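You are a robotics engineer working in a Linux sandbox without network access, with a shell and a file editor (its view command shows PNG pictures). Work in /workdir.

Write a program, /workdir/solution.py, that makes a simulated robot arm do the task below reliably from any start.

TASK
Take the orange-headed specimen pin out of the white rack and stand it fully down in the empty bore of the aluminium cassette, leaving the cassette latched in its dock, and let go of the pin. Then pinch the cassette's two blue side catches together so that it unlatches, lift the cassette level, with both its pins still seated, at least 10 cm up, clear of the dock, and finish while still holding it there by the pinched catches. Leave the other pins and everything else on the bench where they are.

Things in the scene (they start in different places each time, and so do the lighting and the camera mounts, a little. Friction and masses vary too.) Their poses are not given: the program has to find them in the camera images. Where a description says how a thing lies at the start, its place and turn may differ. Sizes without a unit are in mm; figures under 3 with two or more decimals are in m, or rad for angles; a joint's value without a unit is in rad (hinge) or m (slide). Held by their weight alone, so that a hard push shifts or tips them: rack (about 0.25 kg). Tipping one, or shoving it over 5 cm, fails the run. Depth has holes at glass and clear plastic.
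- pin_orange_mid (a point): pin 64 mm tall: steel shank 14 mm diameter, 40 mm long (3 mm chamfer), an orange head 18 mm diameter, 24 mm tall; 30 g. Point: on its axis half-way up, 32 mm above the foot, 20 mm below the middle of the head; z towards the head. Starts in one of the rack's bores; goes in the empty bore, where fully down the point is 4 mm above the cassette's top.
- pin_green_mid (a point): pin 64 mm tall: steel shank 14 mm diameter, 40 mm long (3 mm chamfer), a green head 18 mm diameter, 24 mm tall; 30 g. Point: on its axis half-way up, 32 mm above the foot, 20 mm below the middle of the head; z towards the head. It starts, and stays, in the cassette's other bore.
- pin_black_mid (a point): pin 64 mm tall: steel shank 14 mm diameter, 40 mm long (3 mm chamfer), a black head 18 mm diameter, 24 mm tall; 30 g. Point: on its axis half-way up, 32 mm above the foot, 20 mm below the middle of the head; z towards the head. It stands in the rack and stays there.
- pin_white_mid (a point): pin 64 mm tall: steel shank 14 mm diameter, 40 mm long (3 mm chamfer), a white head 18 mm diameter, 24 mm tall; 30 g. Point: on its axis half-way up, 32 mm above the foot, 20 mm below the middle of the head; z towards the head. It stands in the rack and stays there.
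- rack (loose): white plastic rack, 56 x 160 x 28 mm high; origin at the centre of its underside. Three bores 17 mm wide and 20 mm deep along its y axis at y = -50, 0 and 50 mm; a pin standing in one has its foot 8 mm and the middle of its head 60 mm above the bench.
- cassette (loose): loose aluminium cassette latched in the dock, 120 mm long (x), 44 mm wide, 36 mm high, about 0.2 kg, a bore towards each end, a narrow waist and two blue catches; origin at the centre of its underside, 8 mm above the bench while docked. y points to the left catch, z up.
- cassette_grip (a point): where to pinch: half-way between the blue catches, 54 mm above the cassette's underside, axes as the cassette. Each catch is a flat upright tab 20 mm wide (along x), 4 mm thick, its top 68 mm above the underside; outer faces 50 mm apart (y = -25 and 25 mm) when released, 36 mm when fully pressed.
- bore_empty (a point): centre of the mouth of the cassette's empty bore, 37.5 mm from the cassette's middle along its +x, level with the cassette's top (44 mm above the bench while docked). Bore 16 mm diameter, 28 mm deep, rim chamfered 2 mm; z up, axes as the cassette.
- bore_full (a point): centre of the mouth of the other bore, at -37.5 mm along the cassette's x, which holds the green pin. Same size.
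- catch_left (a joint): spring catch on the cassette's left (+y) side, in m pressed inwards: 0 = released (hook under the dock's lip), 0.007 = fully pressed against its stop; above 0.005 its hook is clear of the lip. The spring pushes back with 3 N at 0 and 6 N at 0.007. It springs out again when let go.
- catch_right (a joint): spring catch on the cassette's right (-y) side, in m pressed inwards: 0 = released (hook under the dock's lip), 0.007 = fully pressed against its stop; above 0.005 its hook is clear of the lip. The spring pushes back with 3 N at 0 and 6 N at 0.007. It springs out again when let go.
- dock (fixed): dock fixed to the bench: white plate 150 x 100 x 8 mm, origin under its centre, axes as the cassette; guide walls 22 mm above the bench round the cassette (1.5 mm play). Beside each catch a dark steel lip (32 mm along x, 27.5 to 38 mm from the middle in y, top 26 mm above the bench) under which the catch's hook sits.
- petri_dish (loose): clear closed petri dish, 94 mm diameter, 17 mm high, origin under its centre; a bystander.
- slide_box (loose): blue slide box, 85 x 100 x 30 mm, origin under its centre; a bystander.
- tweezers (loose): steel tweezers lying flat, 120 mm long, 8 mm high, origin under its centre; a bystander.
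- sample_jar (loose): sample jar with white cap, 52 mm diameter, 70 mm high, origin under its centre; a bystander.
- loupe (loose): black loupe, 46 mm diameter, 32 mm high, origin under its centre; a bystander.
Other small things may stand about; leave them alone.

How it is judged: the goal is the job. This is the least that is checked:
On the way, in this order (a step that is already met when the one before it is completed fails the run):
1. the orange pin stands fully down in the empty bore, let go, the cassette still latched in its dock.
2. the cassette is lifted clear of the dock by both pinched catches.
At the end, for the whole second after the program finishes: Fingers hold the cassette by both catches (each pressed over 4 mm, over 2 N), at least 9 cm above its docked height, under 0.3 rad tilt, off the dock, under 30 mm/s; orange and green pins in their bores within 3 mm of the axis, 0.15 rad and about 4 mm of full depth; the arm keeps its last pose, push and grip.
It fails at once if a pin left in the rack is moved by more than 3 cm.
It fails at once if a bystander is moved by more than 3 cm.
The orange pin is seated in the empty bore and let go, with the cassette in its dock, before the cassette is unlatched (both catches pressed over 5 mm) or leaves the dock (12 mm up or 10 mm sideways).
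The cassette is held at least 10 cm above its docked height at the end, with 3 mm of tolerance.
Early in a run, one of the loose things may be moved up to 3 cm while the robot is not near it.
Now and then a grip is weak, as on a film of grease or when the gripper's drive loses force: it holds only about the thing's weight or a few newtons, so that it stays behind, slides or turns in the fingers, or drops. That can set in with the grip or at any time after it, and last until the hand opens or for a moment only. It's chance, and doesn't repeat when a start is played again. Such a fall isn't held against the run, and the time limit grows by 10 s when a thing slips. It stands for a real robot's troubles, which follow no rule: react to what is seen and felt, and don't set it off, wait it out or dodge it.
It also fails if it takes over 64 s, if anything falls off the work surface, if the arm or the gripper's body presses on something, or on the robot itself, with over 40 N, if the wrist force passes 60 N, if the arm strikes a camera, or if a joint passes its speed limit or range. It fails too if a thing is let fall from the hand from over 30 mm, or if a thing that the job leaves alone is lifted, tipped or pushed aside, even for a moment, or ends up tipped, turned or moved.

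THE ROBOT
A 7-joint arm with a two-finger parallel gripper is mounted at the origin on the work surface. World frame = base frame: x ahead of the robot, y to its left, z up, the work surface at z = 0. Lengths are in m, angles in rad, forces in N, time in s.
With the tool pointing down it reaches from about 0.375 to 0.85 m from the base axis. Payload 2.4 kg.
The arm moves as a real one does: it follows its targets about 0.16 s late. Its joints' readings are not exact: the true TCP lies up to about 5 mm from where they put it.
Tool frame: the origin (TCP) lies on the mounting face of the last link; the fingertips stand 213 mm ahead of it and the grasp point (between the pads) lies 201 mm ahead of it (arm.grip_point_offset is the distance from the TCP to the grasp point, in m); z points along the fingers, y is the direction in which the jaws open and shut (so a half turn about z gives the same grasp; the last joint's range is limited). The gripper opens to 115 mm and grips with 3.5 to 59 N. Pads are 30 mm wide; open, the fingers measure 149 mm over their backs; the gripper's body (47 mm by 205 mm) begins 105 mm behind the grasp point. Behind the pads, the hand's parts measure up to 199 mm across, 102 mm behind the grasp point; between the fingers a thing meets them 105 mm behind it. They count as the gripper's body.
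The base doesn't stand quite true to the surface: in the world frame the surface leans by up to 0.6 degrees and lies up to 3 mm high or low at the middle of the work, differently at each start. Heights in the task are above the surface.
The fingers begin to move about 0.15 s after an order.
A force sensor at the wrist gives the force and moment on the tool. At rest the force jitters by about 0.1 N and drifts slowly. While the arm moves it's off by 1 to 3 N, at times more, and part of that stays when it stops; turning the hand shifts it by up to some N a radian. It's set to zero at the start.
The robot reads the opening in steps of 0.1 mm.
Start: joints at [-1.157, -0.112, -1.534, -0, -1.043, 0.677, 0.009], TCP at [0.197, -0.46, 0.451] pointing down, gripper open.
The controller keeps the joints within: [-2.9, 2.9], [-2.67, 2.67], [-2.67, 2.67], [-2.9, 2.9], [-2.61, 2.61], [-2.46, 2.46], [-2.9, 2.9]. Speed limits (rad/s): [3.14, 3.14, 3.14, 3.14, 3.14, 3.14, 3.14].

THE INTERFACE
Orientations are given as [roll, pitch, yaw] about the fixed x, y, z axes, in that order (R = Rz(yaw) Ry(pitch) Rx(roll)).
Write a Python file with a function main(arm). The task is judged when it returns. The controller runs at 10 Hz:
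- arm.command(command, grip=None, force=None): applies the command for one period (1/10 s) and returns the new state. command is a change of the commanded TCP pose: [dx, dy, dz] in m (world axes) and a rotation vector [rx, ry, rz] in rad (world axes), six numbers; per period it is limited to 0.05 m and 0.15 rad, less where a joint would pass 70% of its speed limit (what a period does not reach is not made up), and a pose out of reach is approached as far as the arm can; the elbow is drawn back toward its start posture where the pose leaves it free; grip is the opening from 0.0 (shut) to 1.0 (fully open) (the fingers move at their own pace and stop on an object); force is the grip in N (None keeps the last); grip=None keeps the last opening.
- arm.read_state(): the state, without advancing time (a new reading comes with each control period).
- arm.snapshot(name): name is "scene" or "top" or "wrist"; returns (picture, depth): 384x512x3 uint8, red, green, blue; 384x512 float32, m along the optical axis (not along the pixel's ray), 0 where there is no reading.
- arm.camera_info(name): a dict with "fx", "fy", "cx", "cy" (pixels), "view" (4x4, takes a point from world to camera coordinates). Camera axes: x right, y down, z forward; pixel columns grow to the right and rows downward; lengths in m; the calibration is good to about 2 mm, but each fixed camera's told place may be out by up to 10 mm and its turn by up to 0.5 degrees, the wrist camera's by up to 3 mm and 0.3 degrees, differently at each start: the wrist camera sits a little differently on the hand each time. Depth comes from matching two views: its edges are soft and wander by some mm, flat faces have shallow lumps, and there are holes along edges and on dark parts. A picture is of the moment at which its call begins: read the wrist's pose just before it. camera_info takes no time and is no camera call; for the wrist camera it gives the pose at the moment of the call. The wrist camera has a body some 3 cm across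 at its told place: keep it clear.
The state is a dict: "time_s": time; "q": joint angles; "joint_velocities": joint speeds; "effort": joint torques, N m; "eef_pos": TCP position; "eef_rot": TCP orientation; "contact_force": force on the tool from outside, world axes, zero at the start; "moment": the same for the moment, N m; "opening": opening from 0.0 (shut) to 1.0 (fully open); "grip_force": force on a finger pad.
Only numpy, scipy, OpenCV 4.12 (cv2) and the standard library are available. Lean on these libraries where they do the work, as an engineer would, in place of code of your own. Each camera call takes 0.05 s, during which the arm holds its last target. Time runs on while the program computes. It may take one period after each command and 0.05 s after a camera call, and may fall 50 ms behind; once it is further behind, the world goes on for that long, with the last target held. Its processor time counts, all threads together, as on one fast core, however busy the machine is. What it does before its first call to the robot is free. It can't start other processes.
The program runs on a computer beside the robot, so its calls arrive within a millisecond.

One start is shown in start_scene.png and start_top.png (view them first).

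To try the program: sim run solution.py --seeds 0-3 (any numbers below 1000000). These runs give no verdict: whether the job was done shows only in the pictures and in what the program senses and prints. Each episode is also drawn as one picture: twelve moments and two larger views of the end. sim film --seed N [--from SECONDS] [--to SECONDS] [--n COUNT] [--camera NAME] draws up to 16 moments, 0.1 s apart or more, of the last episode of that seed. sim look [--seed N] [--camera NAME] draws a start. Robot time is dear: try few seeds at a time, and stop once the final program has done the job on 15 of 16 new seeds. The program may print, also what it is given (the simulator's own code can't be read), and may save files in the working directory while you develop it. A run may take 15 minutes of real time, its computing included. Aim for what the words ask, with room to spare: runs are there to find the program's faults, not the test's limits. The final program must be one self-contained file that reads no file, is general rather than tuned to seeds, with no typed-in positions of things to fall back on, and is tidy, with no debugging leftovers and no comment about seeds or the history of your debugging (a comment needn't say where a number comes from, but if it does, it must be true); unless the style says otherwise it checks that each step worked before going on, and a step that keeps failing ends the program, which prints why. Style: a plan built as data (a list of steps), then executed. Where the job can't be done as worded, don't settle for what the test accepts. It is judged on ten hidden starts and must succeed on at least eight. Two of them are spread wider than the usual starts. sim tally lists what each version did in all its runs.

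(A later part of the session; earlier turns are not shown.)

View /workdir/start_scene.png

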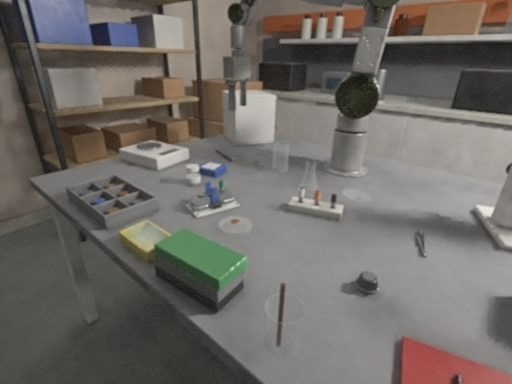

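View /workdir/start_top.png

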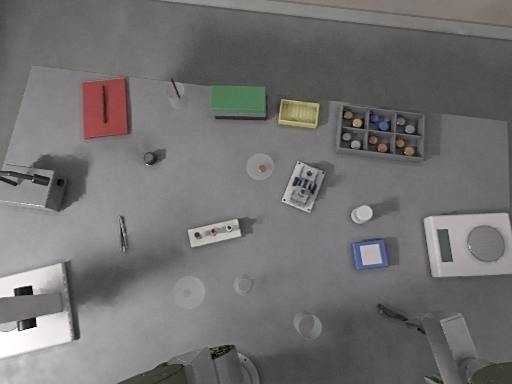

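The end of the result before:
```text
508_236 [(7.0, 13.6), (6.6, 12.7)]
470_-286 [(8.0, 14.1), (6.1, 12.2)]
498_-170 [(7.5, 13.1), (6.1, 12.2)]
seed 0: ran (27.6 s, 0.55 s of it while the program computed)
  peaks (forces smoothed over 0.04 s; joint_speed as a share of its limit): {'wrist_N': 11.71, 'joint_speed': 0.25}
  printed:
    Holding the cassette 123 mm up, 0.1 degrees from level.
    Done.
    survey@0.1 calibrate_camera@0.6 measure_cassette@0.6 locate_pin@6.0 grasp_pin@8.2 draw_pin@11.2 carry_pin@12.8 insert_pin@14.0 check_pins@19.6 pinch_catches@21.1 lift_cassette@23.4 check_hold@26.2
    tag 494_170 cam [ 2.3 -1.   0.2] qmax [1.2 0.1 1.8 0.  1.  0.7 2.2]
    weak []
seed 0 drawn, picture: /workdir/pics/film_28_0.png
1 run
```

```bash
cd /workdir; python3 -m pyflakes solution.py 2>&1 | head -3; awk 'length>120' solution.py; wc -l solution.py; sed -n '/what is known/,$p' solution.py
```

```text
927 solution.py
# ---------------------------------------------------------------- what is known

class Job:
    """The robot and what it has found out so far."""

    def __init__(self, arm):
        self.robot = Robot(arm)
        self.bench = self.rack = self.dock = None
        self.cassette = None        # the middle of its top
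        self.docked_level = None    # of that point, while the cassette is in the dock
        self.clutter = None         # points on the opaque things on the bench
        self.glass = None           # points in the clear ones
        self.decoys = None          # orange points that are not the pin
        self.pin_place = None       # where to look for the pin
        self.pin_top = self.pin_turn = self.lying_pin = self.held_pin = None
        self.pinch = None           # the hand's pose on the catches
        self.pinch_sag = None

    @property
    def bore(self):
        return self.cassette.to_world([BORE_X, 0, 0])

    @property
    def obstacles(self):
        return np.r_[self.clutter, self.glass]

    @property
    def cassette_turn(self):
        """Tool turn square to the cassette, jaws across it."""
        return turn_onto(UP, self.cassette.rot.apply(UP)) * pointing_down(self.cassette.yaw, self.cassette.pos)

    def look_at(self, point, yaw, height=LOOK_HEIGHT, gap=STROKE):
        """Bring the wrist camera nearly over a point and take a view."""
        robot = self.robot
        rot = pointing_down(yaw, point)
        goal = self.bench.under(point) + height * UP + rot.apply([CAMERA_ASIDE - 0.030, 0, 0])
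        robot.rise_to(goal[2])
        if robot.target.pos[2] > goal[2] + 0.06:
            robot.move(goal + 0.06 * UP, rot, speed=0.3, gap=gap)
        robot.arrive(goal, rot, tolerance=0.01, gap=gap)
        view = robot.look()
        self.bench = Bench(view)
        self.update_clutter(view, point)
        return view

    def update_clutter(self, view, centre):
        self.clutter = np.r_[self.clutter[spacing(self.clutter, centre) > 0.09], self.bench.things(view)]

    def look_at_cassette(self, **options):
        view = self.look_at(self.dock.pos, self.dock.yaw, **options)
        dock = DOCK.find(view, self.bench, self.dock.pos)
        green = find_pin_top(view, dock.pos + (DOCKED_TOP + SEATED_PIN_TOP) * UP, 0.06, GREEN)
        require(green is not None, "the green pin is not seen in the cassette")
        if dock.to_local(green)[0] > 0:
            dock = Pose(dock.pos, dock.rot * Rotation.from_euler("z", np.pi))
        self.dock, self.cassette = dock, fit_cassette(view, rough_cassette_top(view, dock))
        return view

    def is_seated(self, top, bore_x):
        """Whether a pin whose top is seen there stands fully down in that bore."""
        if top is None:
            return False
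        error = self.cassette.to_local(top) - [bore_x, 0, SEATED_PIN_TOP]
        return np.linalg.norm(error[:2]) < 0.006 and abs(error[2]) < 0.0025

    def require_pin_in_hand(self):
        if self.robot.gap < SHANK_RADIUS:
            self.pin_place = self.robot.pose.pos
            raise StepFailed("the pin has left the fingers", search_for_pin)

    def measure_held_pin(self, floor):
        self.require_pin_in_hand()
        self.held_pin = fit_held_pin(self.robot.look(), self.held_pin.axis, floor)
        return self.held_pin

    def hand_for_upright_pin(self, foot, rot, axis=UP):
        """The hand's pose, near the turn `rot`, that puts the held pin on `foot` along `axis`."""
        rot = turn_onto(rot.apply(self.held_pin.axis), axis) * rot
        return Pose(foot - rot.apply(self.held_pin.foot), rot)


# ---------------------------------------------------------------- steps of the plan

def survey(job):
    """Find the rack and the dock roughly, from the top camera."""
    view = job.robot.look("top")
    job.bench = Bench(view)
    job.rack = RACK.find(view, job.bench)
    job.dock = DOCK.find(view, job.bench)
    job.clutter = job.bench.things(view, lowest=0.014, grain=0.025)
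    job.glass = find_glass(job.robot.arm)
    job.decoys = view.points[view.coloured(ORANGE) & (spacing(view.points, job.rack.pos) > 0.08)]
    job.robot.settle()


def calibrate_camera(job):
    robot = job.robot
    error = robot.camera_error + fit_pads(robot.look(), robot.gap)
    require(np.linalg.norm(error) < 0.008, "the pads are not where the wrist camera should see them")
    robot.camera_error = error


def measure_cassette(job):
    job.look_at_cassette()
    job.docked_level = job.cassette.pos[2]
    require(abs(job.bench.height(job.cassette.pos) - DOCKED_TOP) < 0.004, "the cassette is not in its dock")


def locate_pin(job):
    view = job.look_at(job.rack.pos, job.rack.yaw + np.pi / 2, height=LOOK_HEIGHT + 0.03)
    job.rack = RACK.find(view, job.bench, job.rack.pos)
    job.pin_top = find_pin_top(view, job.rack.pos + RACK_PIN_TOP * UP, 0.07)
    job.pin_turn = pointing_down(job.rack.yaw + np.pi / 2, job.rack.pos)
    require(job.pin_top is not None, "no orange pin stands in the rack")


def grasp_pin(job):
    robot = job.robot
    job.pin_place = job.pin_top
    robot.move(np.r_[job.pin_top[:2], robot.target.pos[2] - 0.02], job.pin_turn, gap=PIN_GAP)
    robot.arrive(job.pin_top + 0.03 * UP, tolerance=0.005)
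    top = find_pin_top(robot.look(), job.pin_top, 0.02)
    require(top is not None and np.linalg.norm(top - job.pin_top) < 0.006, "the pin has moved")
    job.pin_top = top
    robot.arrive(top - PIN_HOLD * UP, job.pin_turn, speed=0.08)
    robot.set_fingers(0, PIN_FORCE)
    require(robot.holds_head, "the fingers did not close on the pin's head")
    job.held_pin = Pin((HEAD_LENGTH / 2 - PIN_HOLD) * UP, -UP)


def draw_pin(job):
    """Lift the pin, making sure that it follows the hand before its foot leaves the bore."""
    robot = job.robot
    gripped_at = job.held_pin.head[2]
    floor = job.pin_top[2] - SEATED_PIN_TOP + 0.004

    def require_firm_grip(most_slide):
        slide = job.measure_held_pin(floor).head[2] - gripped_at
        require(slide < most_slide and robot.grip_force > PIN_FORCE / 2, "the grip on the pin is weak")

    robot.move(robot.target.pos + 0.015 * UP, speed=0.025)
    require_firm_grip(0.004)
    robot.rise_to(job.dock.pos[2] + CARRY_HEIGHT, speed=0.1, watch=job.require_pin_in_hand)
    require_firm_grip(0.010)


def carry_pin(job):
    robot = job.robot
    robot.move(np.r_[job.bore[:2], job.dock.pos[2] + CARRY_HEIGHT], job.cassette_turn,
               watch=job.require_pin_in_hand)
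    job.pin_place = job.bore
    job.measure_held_pin(job.bore[2] + SEATED_PIN_TOP + 0.004)


def insert_pin(job):
    robot = job.robot
    axis, floor = job.cassette.rot.apply(UP), job.bore[2] + 0.004
    for height in (0.012, 0.004):
        hand = job.hand_for_upright_pin(job.bore + height * axis, job.cassette_turn, axis)
        robot.arrive(*hand, speed=0.12, watch=job.require_pin_in_hand)
        job.measure_held_pin(floor)
    robot.feel_down([(0.008, 0.010), (BORE_DEPTH - 0.009, 0.020), (0.009, 0.010)])
    head = robot.pose.to_world(job.measure_held_pin(floor).head)
    depth = HEAD_MIDDLE - job.cassette.to_local(head)[2]
    require(depth > BORE_DEPTH - 0.006, "the pin did not go down the bore")
    robot.set_fingers(PIN_GAP)


def check_pins(job):
    view = job.look_at_cassette()
    orange, green = (find_pin_top(view, job.cassette.to_world([x, 0, SEATED_PIN_TOP]), 0.02, colour)
                     for x, colour in ((BORE_X, ORANGE), (-BORE_X, GREEN)))
    require(job.is_seated(green, -BORE_X), "the green pin is not fully down in its bore")
    require(job.is_seated(orange, BORE_X), "the orange pin is not fully down in its bore", examine_pin)


def pinch_catches(job):
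    robot = job.robot
    job.pinch = Pose(job.cassette.to_world([0, 0, CATCH_ABOVE_TOP]), job.cassette_turn)
    robot.move(job.pinch.to_world([0, 0, -0.05]), job.pinch.rot, gap=CATCH_GAP)
    robot.arrive(*job.pinch, speed=0.08)
    robot.set_fingers(0, CATCH_FORCE)
    job.pinch_sag = cassette_sag(robot.look())
    require(abs(job.pinch_sag) < 0.005, "the cassette is not where it should be in the hand")
    require_cassette_held(job)


def require_cassette_held(job):
    robot = job.robot
    slide = cassette_sag(robot.look()) - job.pinch_sag
    require(0.025 < robot.gap < UNLATCHED_GAP, "the catches are not pinched")
    require(robot.grip_force > CATCH_FORCE / 2, "the grip on the catches is weak")
    require(abs(slide) < 0.004, "the cassette slides in the fingers")


def lift_cassette(job):
    robot = job.robot

    def watch():
        require(robot.force[2] > -20, "the cassette is caught in the dock")
        require_cassette_held(job)

    robot.move(robot.target.pos + 0.022 * UP, speed=0.03, watch=watch)
    robot.move(np.r_[robot.target.pos[:2], job.docked_level + CATCH_ABOVE_TOP + LIFT],
               pointing_down(job.cassette.yaw, job.cassette.pos), speed=0.12, watch=watch)
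    robot.settle()


def check_hold(job):
    view = job.robot.look()
    in_hand = Pose(job.pinch.to_local(job.cassette.pos), job.pinch.rot.inv() * job.cassette.rot)
    cassette = fit_cassette(view, Pose(view.hand.to_world(in_hand.pos), view.hand.rot * in_hand.rot))
    rise, tilt = cassette.pos[2] - job.docked_level, np.arccos(min(cassette.rot.apply(UP)[2], 1.0))
    require(rise > LIFT - 0.015 and tilt < 0.1, "the cassette is not held high and level")
    require_cassette_held(job)
    print(f"Holding the cassette {1000 * rise:.0f} mm up, {np.degrees(tilt):.1f} degrees from level.")


# ---------------------------------------------------------------- detours

def put_pin_back(job):
    """Lower the pin to where it was grasped, if it is still in the fingers, and let go."""
    robot = job.robot
    if robot.holds_head:
        seat = Pose(job.pin_top - HEAD_LENGTH / 2 * UP - job.pin_turn.apply(job.held_pin.head), job.pin_turn)
        if robot.target.pos[2] > seat.pos[2] + 0.04:
            robot.move(seat.pos + 0.03 * UP)
        robot.feel_down([(robot.target.pos[2] - seat.pos[2] - 0.005, 0.02), (0.005, 0.01)])
    robot.set_fingers(PIN_GAP)


def remeasure_bore(job):
    """Back off with the pin and take a fresh look at the cassette."""
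    robot = job.robot
    job.require_pin_in_hand()
    robot.move(robot.target.pos + 0.02 * UP, speed=0.03)
    job.look_at_cassette(height=CARRY_HEIGHT, gap=None)


def search_for_pin(job):
    """Look for a new orange thing: from over where the pin was lost, then with the arm out of the way."""
    robot = job.robot
    robot.set_fingers(PIN_GAP)

    def views():
        yield job.look_at(job.pin_place, robot.target.yaw, height=0.22)
        robot.arrive(*robot.home, tolerance=0.01, speed=0.35)
        yield robot.look("top")
        yield robot.look("scene")

    for view in views():
        orange = view.points[view.coloured(ORANGE) & (abs(job.bench.height(view.points) - 0.05) < 0.05)]
        orange = orange[cKDTree(job.decoys).query(orange)[0] > 0.03]
        neighbours = cKDTree(orange).query_ball_point(orange, 0.012, return_length=True)
        if neighbours.max(initial=0) >= 6:
            job.pin_place = orange[neighbours.argmax()]
            return
    raise StepFailed("the orange pin is nowhere to be seen")


def examine_pin(job):
    """Look closely at a pin that was put back or lost, and go on according to how it rests."""
    robot = job.robot
    view = job.look_at(job.pin_place, robot.target.yaw)
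    top = find_pin_top(view, job.bench.under(job.pin_place) + 0.08 * UP, 0.04)
    if job.is_seated(top, BORE_X):
        return check_pins
    if top is not None and job.bench.height(top) > PIN_LENGTH - 0.005:
        others = job.clutter[spacing(job.clutter, top) > 0.02]
        turns = [pointing_down(robot.target.yaw + turn, top) for turn in np.radians([0, 30, -30, 60, -60, 90])]
        room = [min(hand_clearance(Pose(top - PIN_HOLD * UP, rot), PIN_GAP, others), 0.015) for rot in turns]
        require(max(room) > 0.003, "there is no room for the fingers beside the pin")
        job.pin_top, job.pin_turn = top, turns[np.argmax(room)]
        return grasp_pin
    for _ in range(8):
        before = fit_lying_pin(view, job.bench, job.pin_place)
        robot.hold(2)
        view = robot.look()
        job.lying_pin = fit_lying_pin(view, job.bench, before.head)
        job.pin_place = job.lying_pin.head
        if np.linalg.norm(job.lying_pin.head - before.head) < 0.001:
            job.update_clutter(view, job.pin_place)
            return pick_up_lying_pin
    raise StepFailed("the pin keeps rolling")


def pick_up_lying_pin(job):
    """Pinch the head with a corner of the pads, the hand leaning so that it can turn the pin upright."""
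    robot, pin = job.robot, job.lying_pin
    job.clutter = job.clutter[pin.distance(job.clutter) > 0.010]
    heading = azimuth(pin.axis)
    along, jaws = direction(heading), direction(heading + np.pi / 2)
    grasps = []
    for lean in np.radians([45, 35, 25]):
        rot = Rotation.from_rotvec(lean * jaws) * pointing_down(heading, pin.head)
        corner = FINGERTIP * rot.apply(UP) + PAD_HALF_WIDTH * (np.cos(lean) * along - np.sin(lean) * UP)
        grasps.append(Pose(pin.head - 0.007 * UP - corner, rot))
    grasps = [hand for hand in grasps
              if reach_margin(hand) > 0 and hand_clearance(hand, PIN_GAP, job.obstacles) > 0.003]
    require(grasps, "there is no room for the hand at the lying pin")
    hand = grasps[0]
    robot.move(hand.pos + LOOK_HEIGHT * UP, hand.rot, gap=PIN_GAP)
    robot.arrive(hand.pos + 0.02 * UP, hand.rot, speed=0.15)
    seen = fit_lying_pin(robot.look(), job.bench, pin.head)
    require(np.linalg.norm(seen.head - pin.head) < 0.012, "the pin has rolled away")
    robot.arrive(hand.pos + (seen.head - pin.head) + 0.005 * UP)
    robot.feel_down([(0.005, 0.010)])
    robot.set_fingers(0, PIN_FORCE)
    require(robot.holds_head, "the fingers did not close on the pin's head")
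    job.held_pin = Pin(hand.to_local(pin.head), hand.rot.inv().apply(pin.axis))
    robot.rise_to(hand.pos[2] + CARRY_HEIGHT, speed=0.15, watch=job.require_pin_in_hand)


def stand_pin_up(job):
    """Turn the pin upright and stand it on a free patch of the bench, to be grasped from above."""
    robot, obstacles = job.robot, job.obstacles[::3]
    options = []
    for reach in (0, 0.05, 0.10, 0.15):
        for heading in np.radians(np.arange(0, 360, 45) if reach else [0]):
            spot = job.bench.under(job.pin_place + reach * direction(heading))
            if spacing(obstacles, spot).min() < 0.045 or not 0.42 < np.hypot(*spot[:2]) < 0.72:
                continue
            for turn in np.radians([0, 40, -40, 80, -80]):
                rot = Rotation.from_euler("xyz", [np.pi, 0, np.pi + azimuth(spot) + turn])
                hand = job.hand_for_upright_pin(spot, rot)
                if reach_margin(hand) > 0.05:
                    effort = (hand.rot * robot.target.rot.inv()).magnitude() + 10 * reach
                    options.append((effort, spot, hand))
    options.sort(key=lambda option: option[0])
    spot, hand = next(((spot, hand) for _, spot, hand in options
                       if hand_clearance(hand, PIN_GAP, obstacles) > 0.02), (None, None))
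    require(spot is not None, "there is no free place to stand the pin")
    robot.move(hand.pos + 0.10 * UP, hand.rot, watch=job.require_pin_in_hand)
    job.pin_place = spot
    robot.arrive(hand.pos + 0.02 * UP, hand.rot, speed=0.15, watch=job.require_pin_in_hand)
    view = robot.look()
    job.bench = Bench(view)
    job.held_pin = fit_held_pin(view, job.held_pin.axis, spot[2] + 0.01)
    robot.arrive(*job.hand_for_upright_pin(job.bench.under(spot) + 0.004 * UP, hand.rot))
    require(robot.feel_down([(0.010, 0.006)], touch=1.5), "the pin's foot did not meet the bench")
    robot.set_fingers(PIN_GAP + 0.01)
    robot.move(robot.target.to_world([0, 0, -0.05]), speed=0.08)


def put_cassette_back(job):
    """Lower the cassette into the dock for as long as it stays in the fingers."""
    robot = job.robot

    def remaining_sag():
        sag = cassette_sag(robot.look())
        require(0.025 < robot.gap < 0.052 and sag < 0.022, "the cassette has left the fingers")
        return sag

    remaining_sag()
    if robot.target.pos[2] > job.pinch.pos[2] + 0.04:
        robot.move(job.pinch.pos + 0.035 * UP, job.pinch.rot, speed=0.12, watch=remaining_sag)
    robot.feel_down([(robot.target.pos[2] - job.pinch.pos[2] - max(remaining_sag(), 0), 0.02)], touch=5.0)


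def let_go_of_cassette(job):
    job.robot.set_fingers(CATCH_GAP)
    require(job.robot.gap > CATCH_GAP - 0.005, "the fingers did not open")


# ---------------------------------------------------------------- the plan

# `remedy` follows a failed check, until the step has failed `tries` times. After a success comes
# the step that the action returns, or else `then`, or else the next step of the plan.
Step = namedtuple("Step", "action remedy tries then", defaults=[None])

PLAN = [
    Step(survey, remedy=survey, tries=3),
    Step(calibrate_camera, remedy=calibrate_camera, tries=3),
    Step(measure_cassette, remedy=measure_cassette, tries=3),
    Step(locate_pin, remedy=locate_pin, tries=3),
    Step(grasp_pin, remedy=put_pin_back, tries=4),
    Step(draw_pin, remedy=put_pin_back, tries=4),
    Step(carry_pin, remedy=remeasure_bore, tries=3),
    Step(insert_pin, remedy=remeasure_bore, tries=4),
    Step(check_pins, remedy=check_pins, tries=4),
    Step(pinch_catches, remedy=let_go_of_cassette, tries=4),
    Step(lift_cassette, remedy=put_cassette_back, tries=4),
    Step(check_hold, remedy=put_cassette_back, tries=3),
]

DETOURS = [
    Step(put_pin_back, remedy=search_for_pin, tries=3, then=examine_pin),
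    Step(remeasure_bore, remedy=remeasure_bore, tries=3, then=carry_pin),
    Step(search_for_pin, remedy=search_for_pin, tries=2, then=examine_pin),
    Step(examine_pin, remedy=search_for_pin, tries=4),
    Step(pick_up_lying_pin, remedy=search_for_pin, tries=3, then=stand_pin_up),
    Step(stand_pin_up, remedy=stand_pin_up, tries=3, then=examine_pin),
    Step(put_cassette_back, remedy=let_go_of_cassette, tries=4, then=let_go_of_cassette),
    Step(let_go_of_cassette, remedy=let_go_of_cassette, tries=2, then=check_pins),
]


def main(arm):
    job = Job(arm)
    steps = {step.action: step for step in PLAN + DETOURS}
    following = {step.action: after.action for step, after in zip(PLAN, PLAN[1:])}
    failures = Counter()
    action = PLAN[0].action
    while action:
        step = steps[action]
        try:
            action = step.action(job) or step.then or following.get(action)
        except StepFailed as failure:
            failures[action] += 1
            print(f"{action.__name__} failed: {failure}.")
            if failures[action] == step.tries:
                print(f"Giving up after {step.tries} failures of this step.")
                return
            action = failure.detour or step.remedy
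    print("Done.")
```

```bash
cd /workdir; python3 -c "
import numpy as np
from scipy.spatial import cKDTree as T
e=np.zeros((0,3));print(T(e).query(np.ones((2,3)))[0],e[T(np.ones((2,3))).query(e)[0]>1].shape,T(e).query_ball_point(e,.1,return_length=True).max(initial=0),e[T(e).query(e,k=[12])[0][:,0]<1].shape)"; sim run solution.py --seeds 100-107
```

```text
[inf inf] (0, 3) 0 (0, 3)
seed 100: ran (29.09 s, 0.54 s of it while the program computed)
  peaks (forces smoothed over 0.04 s; joint_speed as a share of its limit): {'wrist_N': 16.28, 'joint_speed': 0.33}
  printed:
    Holding the cassette 124 mm up, 0.5 degrees from level.
    Done.
seed 101: ran (27.98 s, 0.53 s of it while the program computed)
  peaks (forces smoothed over 0.04 s; joint_speed as a share of its limit): {'wrist_N': 10.4, 'joint_speed': 0.23}
  printed:
    Holding the cassette 124 mm up, 0.3 degrees from level.
    Done.
seed 102: ran (26.53 s, 0.58 s of it while the program computed)
  peaks (forces smoothed over 0.04 s; joint_speed as a share of its limit): {'wrist_N': 14.04, 'joint_speed': 0.3}
  printed:
    Holding the cassette 124 mm up, 0.3 degrees from level.
    Done.
seed 103: ran (27.47 s, 0.52 s of it while the program computed)
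  peaks (forces smoothed over 0.04 s; joint_speed as a share of its limit): {'wrist_N': 7.85, 'joint_speed': 0.25}
  printed:
    Holding the cassette 124 mm up, 0.3 degrees from level.
    Done.
seed 104: ran (31.04 s, 0.49 s of it while the program computed)
  peaks (forces smoothed over 0.04 s; joint_speed as a share of its limit): {'wrist_N': 6.95, 'joint_speed': 0.42}
  printed:
    Holding the cassette 124 mm up, 0.1 degrees from level.
    Done.
seed 105: ran (28.26 s, 0.51 s of it while the program computed)
  peaks (forces smoothed over 0.04 s; joint_speed as a share of its limit): {'wrist_N': 14.49, 'joint_speed': 0.34}
  printed:
    Holding the cassette 123 mm up, 0.5 degrees from level.
    Done.
seed 106: ran (27.1 s, 0.55 s of it while the program computed)
  peaks (forces smoothed over 0.04 s; joint_speed as a share of its limit): {'wrist_N': 7.02, 'joint_speed': 0.24}
  printed:
    Holding the cassette 123 mm up, 0.3 degrees from level.
    Done.
seed 107: ran (33.56 s, 0.56 s of it while the program computed)
  peaks (forces smoothed over 0.04 s; joint_speed as a share of its limit): {'wrist_N': 10.71, 'joint_speed': 0.36}
  printed:
    draw_pin failed: the grip on the pin is weak.
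    Holding the cassette 122 mm up, 0.2 degrees from level.
    Done.
seed 100 drawn, picture: /workdir/pics/film_36_100.png
seed 101 drawn, picture: /workdir/pics/film_36_101.png
seed 102 drawn, picture: /workdir/pics/film_36_102.png
seed 103 drawn, picture: /workdir/pics/film_36_103.png
seed 104 drawn, picture: /workdir/pics/film_36_104.png
seed 105 drawn, picture: /workdir/pics/film_36_105.png
seed 106 drawn, picture: /workdir/pics/film_36_106.png
seed 107 drawn, picture: /workdir/pics/film_36_107.png
8 run
```

```bash
cd /workdir; sim run solution.py --seeds 108-115; python3 - <<'E'
import cv2,glob,numpy as np
ims=[cv2.imread(sorted(glob.glob('pics/film_*_%d.png'%s))[-1]) for s in range(100,116)]
e=[cv2.resize(i[675:],None,fx=.55,fy=.55,interpolation=cv2.INTER_AREA) for i in ims]
e+= [e[0]*0]*2
cv2.imwrite('dev/m.png',np.vstack([np.hstack(e[k:k+3]) for k in range(0,18,3)]))
E
```

View /workdir/dev/m.png

```text
seed 108: ran (28.12 s, 0.57 s of it while the program computed)
  peaks (forces smoothed over 0.04 s; joint_speed as a share of its limit): {'wrist_N': 15.12, 'joint_speed': 0.33}
  printed:
    Holding the cassette 125 mm up, 0.4 degrees from level.
    Done.
seed 109: ran (29.07 s, 0.52 s of it while the program computed)
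  peaks (forces smoothed over 0.04 s; joint_speed as a share of its limit): {'wrist_N': 8.76, 'joint_speed': 0.31}
  printed:
    Holding the cassette 125 mm up, 0.3 degrees from level.
    Done.
seed 110: ran (26.97 s, 0.52 s of it while the program computed)
  peaks (forces smoothed over 0.04 s; joint_speed as a share of its limit): {'wrist_N': 8.77, 'joint_speed': 0.24}
  printed:
    Holding the cassette 124 mm up, 0.4 degrees from level.
    Done.
seed 111: ran (26.77 s, 0.53 s of it while the program computed)
  peaks (forces smoothed over 0.04 s; joint_speed as a share of its limit): {'wrist_N': 9.01, 'joint_speed': 0.29}
  printed:
    Holding the cassette 124 mm up, 0.5 degrees from level.
    Done.
seed 112: ran (27.37 s, 0.53 s of it while the program computed)
  peaks (forces smoothed over 0.04 s; joint_speed as a share of its limit): {'wrist_N': 13.03, 'joint_speed': 0.33}
  printed:
    Holding the cassette 123 mm up, 0.3 degrees from level.
    Done.
seed 113: ran (27.96 s, 0.51 s of it while the program computed)
  peaks (forces smoothed over 0.04 s; joint_speed as a share of its limit): {'wrist_N': 10.0, 'joint_speed': 0.35}
  printed:
    Holding the cassette 124 mm up, 0.3 degrees from level.
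    Done.
seed 114: ran (27.36 s, 0.51 s of it while the program computed)
  peaks (forces smoothed over 0.04 s; joint_speed as a share of its limit): {'wrist_N': 13.21, 'joint_speed': 0.3}
  printed:
    Holding the cassette 124 mm up, 0.3 degrees from level.
    Done.
seed 115: ran (26.76 s, 0.51 s of it while the program computed)
  peaks (forces smoothed over 0.04 s; joint_speed as a share of its limit): {'wrist_N': 7.08, 'joint_speed': 0.22}
  printed:
    Holding the cassette 124 mm up, 0.3 degrees from level.
    Done.
seed 108 drawn, picture: /workdir/pics/film_44_108.png
seed 109 drawn, picture: /workdir/pics/film_44_109.png
seed 110 drawn, picture: /workdir/pics/film_44_110.png
seed 111 drawn, picture: /workdir/pics/film_44_111.png
seed 112 drawn, picture: /workdir/pics/film_44_112.png
seed 113 drawn, picture: /workdir/pics/film_44_113.png
seed 114 drawn, picture: /workdir/pics/film_44_114.png
seed 115 drawn, picture: /workdir/pics/film_44_115.png
8 run
```

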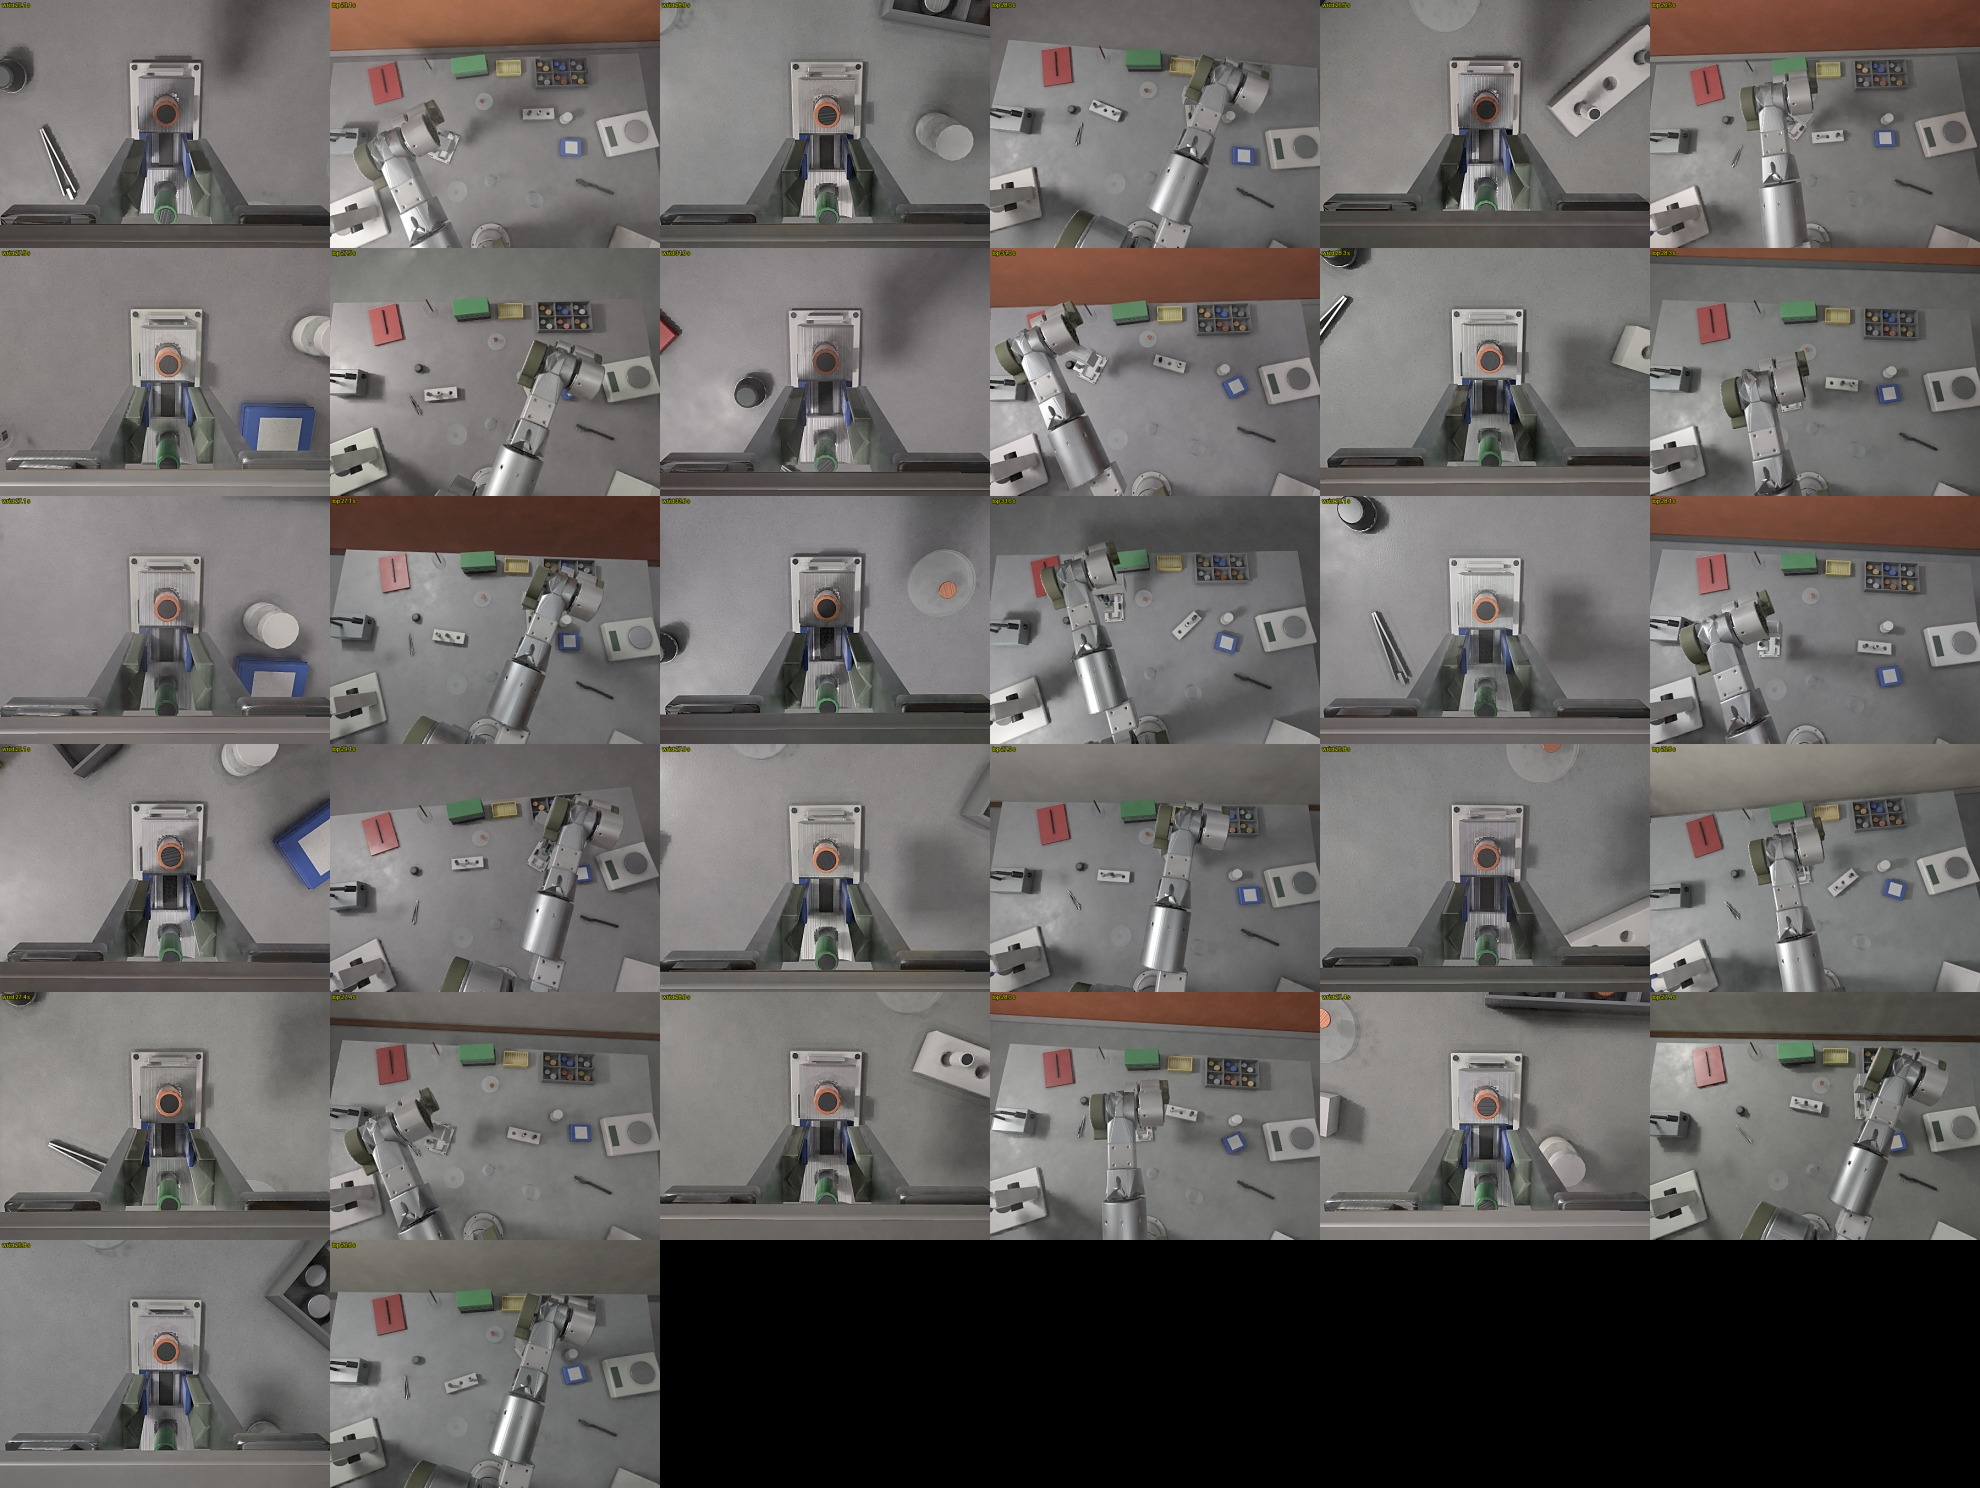

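```bash
cd /workdir; sim tally; rm -f dev/*.pkl; rm -rf __pycache__; ls
```

```text
versions 1-3: 3 runs
version 4, dev/run.py: 1 runs, on seeds 1; peak wrist force 10 N, highest fall 0 mm, largest shift of a thing to be left alone 3 mm
version 5, dev/run.py: 6 runs, on seeds 2-7; peak wrist force 11 N, highest fall 0 mm, largest shift of a thing to be left alone 3 mm
version 6, dev/run.py: 6 runs, on seeds 4-9; peak wrist force 23 N, highest fall 0 mm, largest shift of a thing to be left alone 4 mm
version 7, dev/run.py: 3 runs, on seeds 4,9-10; peak wrist force 10 N, highest fall 91 mm, largest shift of a thing to be left alone 2 mm
version 8, dev/run.py: 2 runs, on seeds 9,11; peak wrist force 16 N, highest fall 91 mm, largest shift of a thing to be left alone 2 mm
version 9, dev/run.py: 1 runs, on seeds 12; peak wrist force 9 N, highest fall 3 mm, largest shift of a thing to be left alone 2 mm
version 10, dev/run.py: 1 runs, on seeds 13; peak wrist force 60 N, highest fall 76 mm, largest shift of a thing to be left alone 2 mm
version 11, dev/run.py: 2 runs, on seeds 13-14; peak wrist force 11 N, highest fall 322 mm, largest shift of a thing to be left alone 3 mm
version 12, dev/run.py: 1 runs, on seeds 15; peak wrist force 12 N, highest fall 0 mm, largest shift of a thing to be left alone 1 mm
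version 13, dev/run.py: 1 runs, on seeds 16; peak wrist force 11 N, highest fall 0 mm, largest shift of a thing to be left alone 2 mm
version 14, dev/run.py: 1 runs, on seeds 0; peak wrist force 12 N, highest fall 0 mm, largest shift of a thing to be left alone 2 mm
version 15, solution.py as it stands: 16 runs, on seeds 100-115; peak wrist force 16 N, highest fall 0 mm, largest shift of a thing to be left alone 3 mm
dev
pics
solution.py
start_scene.png
start_top.png
```

```bash
cd /workdir; for s in 100 101 103 104 107 108 112 115; do sim film --seed $s --from 4.0 --to 24 --n 2 --camera top; done; python3 - <<'E'
import cv2,glob,numpy as np
o=[]
for s in (100,101,103,104,107,108,112,115):
    i=cv2.imread(sorted(glob.glob('pics/part_*_%d.png'%s))[-1]);h,w=i.shape[:2];print(i.shape)
    fw=round(h*4/3);a,b=[cv2.cvtColor(x,cv2.COLOR_BGR2GRAY) for x in (i[:,:fw],i[:,fw:2*fw])]
    o.append(cv2.resize(np.dstack([a,b,b])[int(h*.3):int(h*.75),int(fw*.2):int(fw*.8)],(900,506),interpolation=cv2.INTER_CUBIC))
cv2.imwrite('dev/m.png',np.vstack([np.hstack(o[k:k+2]) for k in range(0,8,2)]))
E
```

View /workdir/dev/m.png

```text
picture: /workdir/pics/part_1_100.png
picture: /workdir/pics/part_2_101.png
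picture: /workdir/pics/part_3_103.png
picture: /workdir/pics/part_4_104.png
picture: /workdir/pics/part_5_107.png
picture: /workdir/pics/part_6_108.png
picture: /workdir/pics/part_7_112.png
picture: /workdir/pics/part_8_115.png
(450, 1200, 3)
(450, 1200, 3)
(450, 1200, 3)
(450, 1200, 3)
(450, 1200, 3)
(450, 1200, 3)
(450, 1200, 3)
(450, 1200, 3)
```

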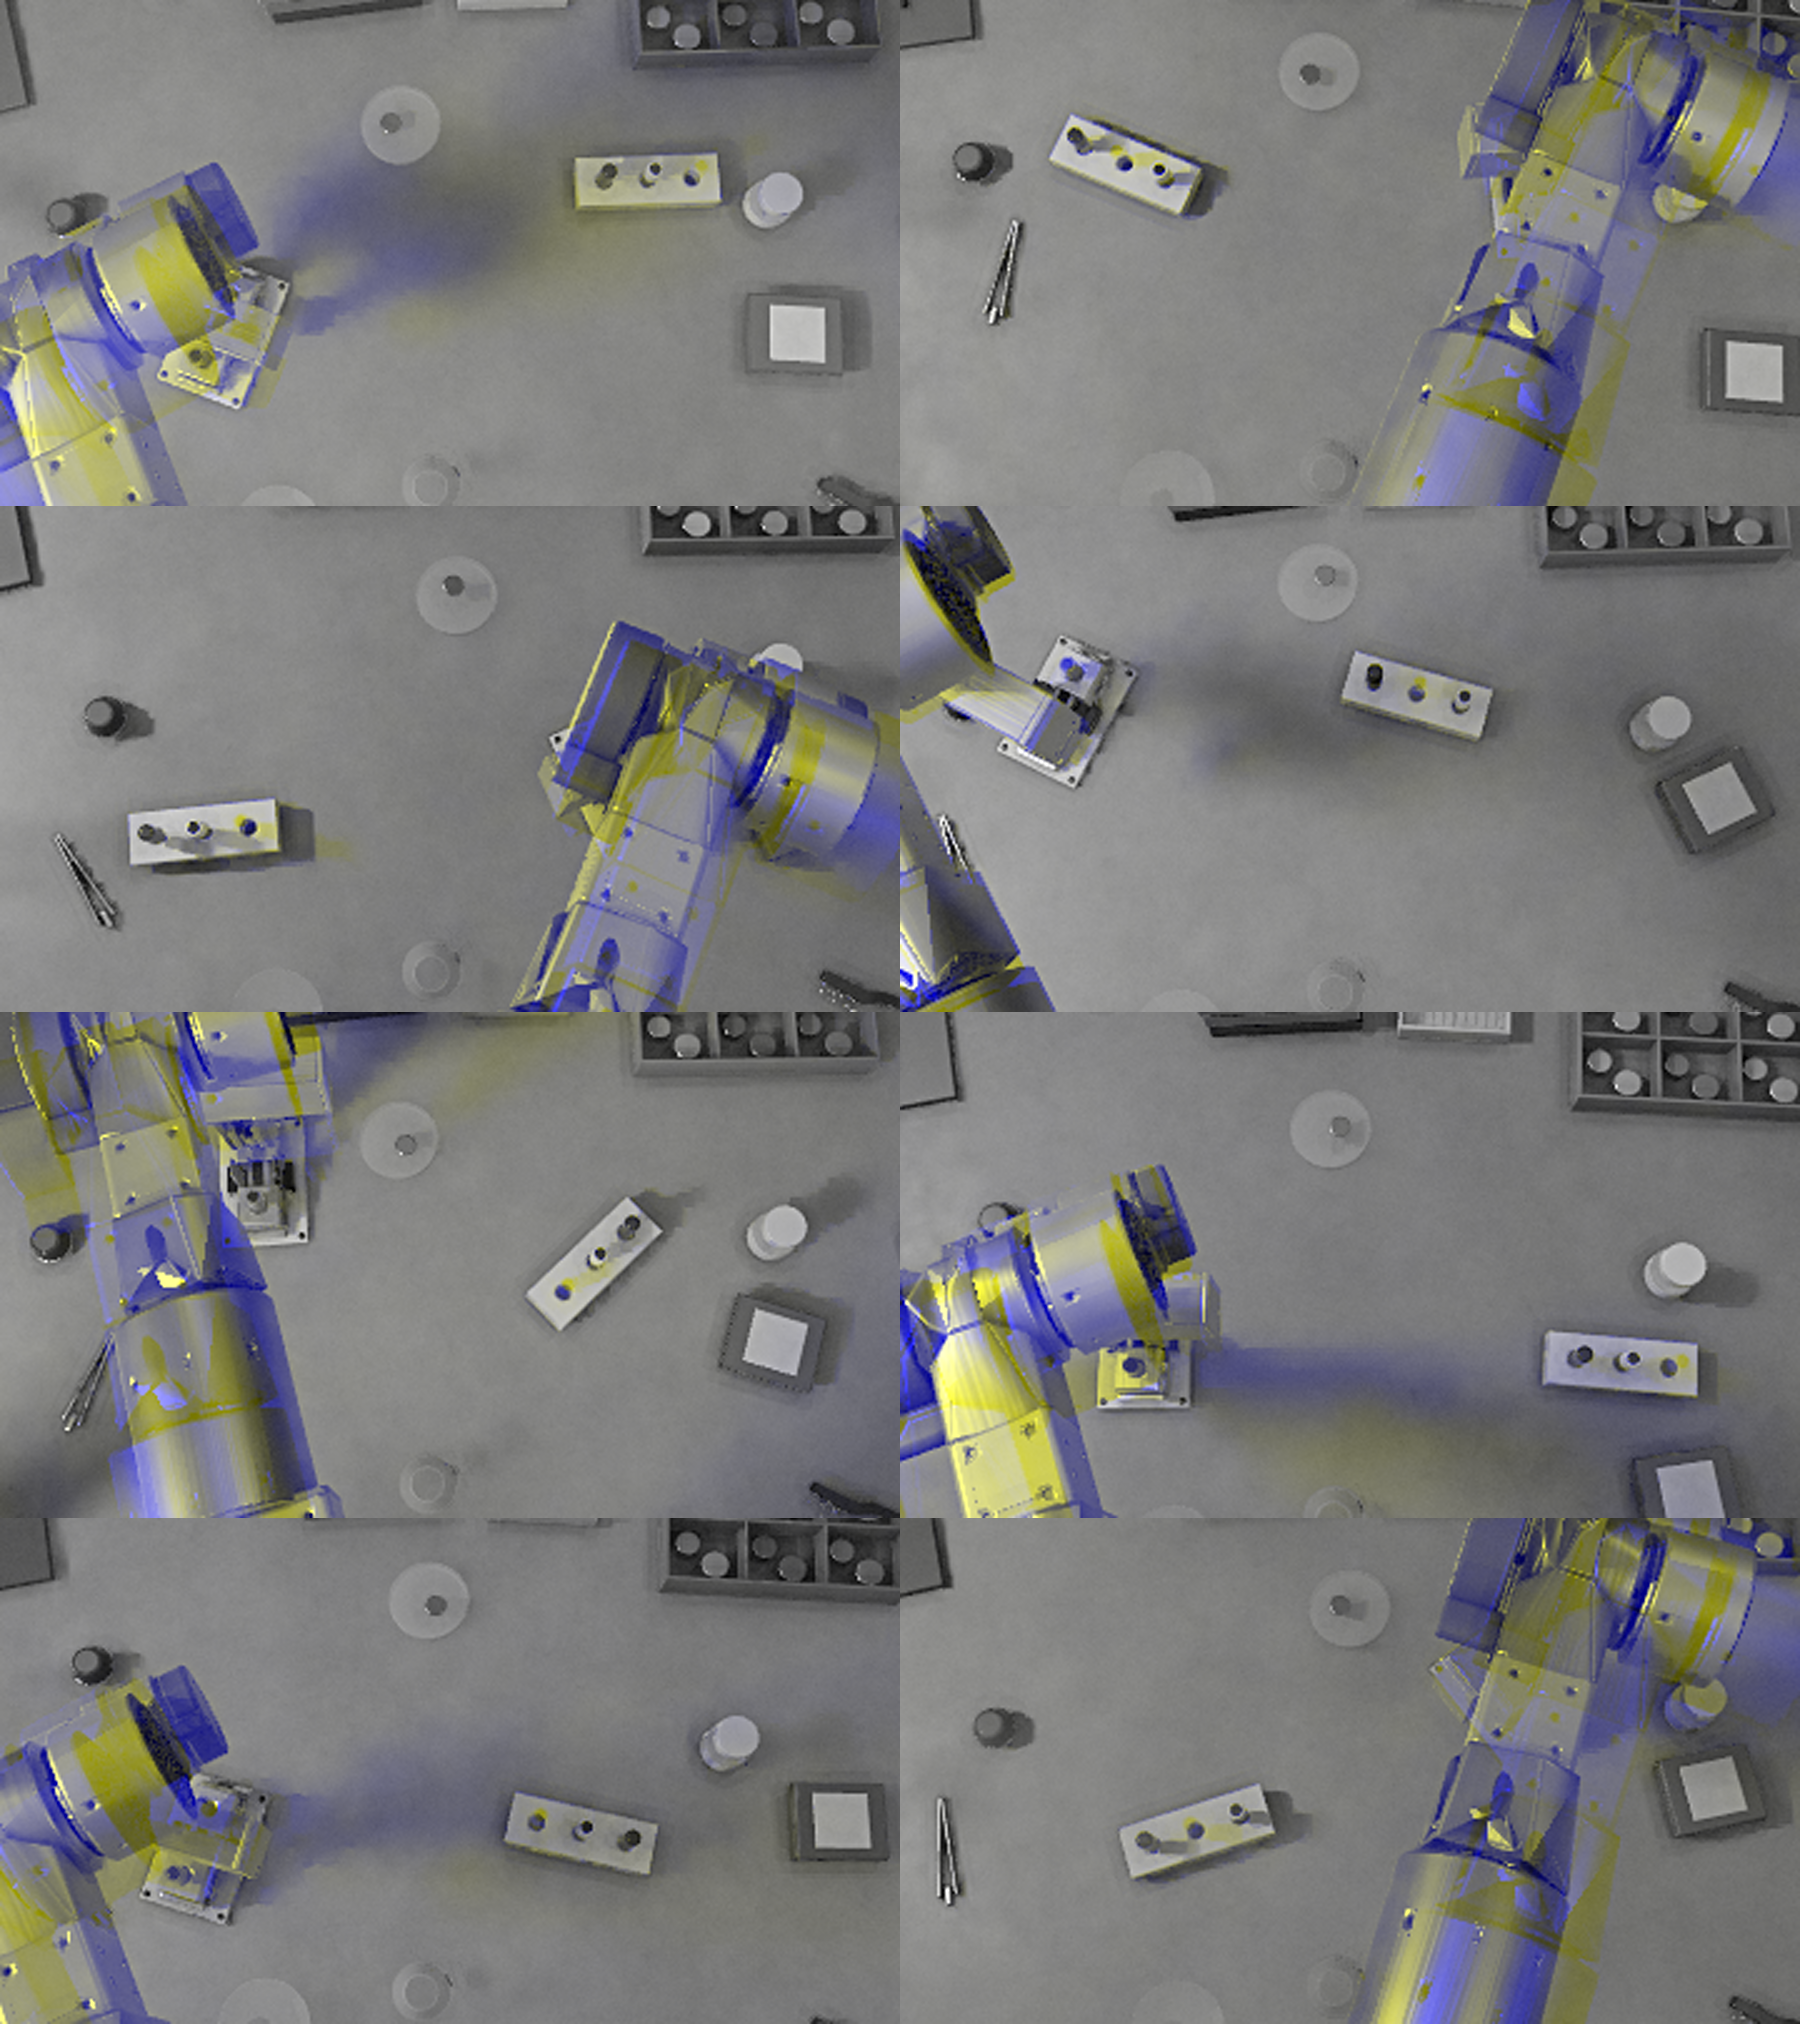

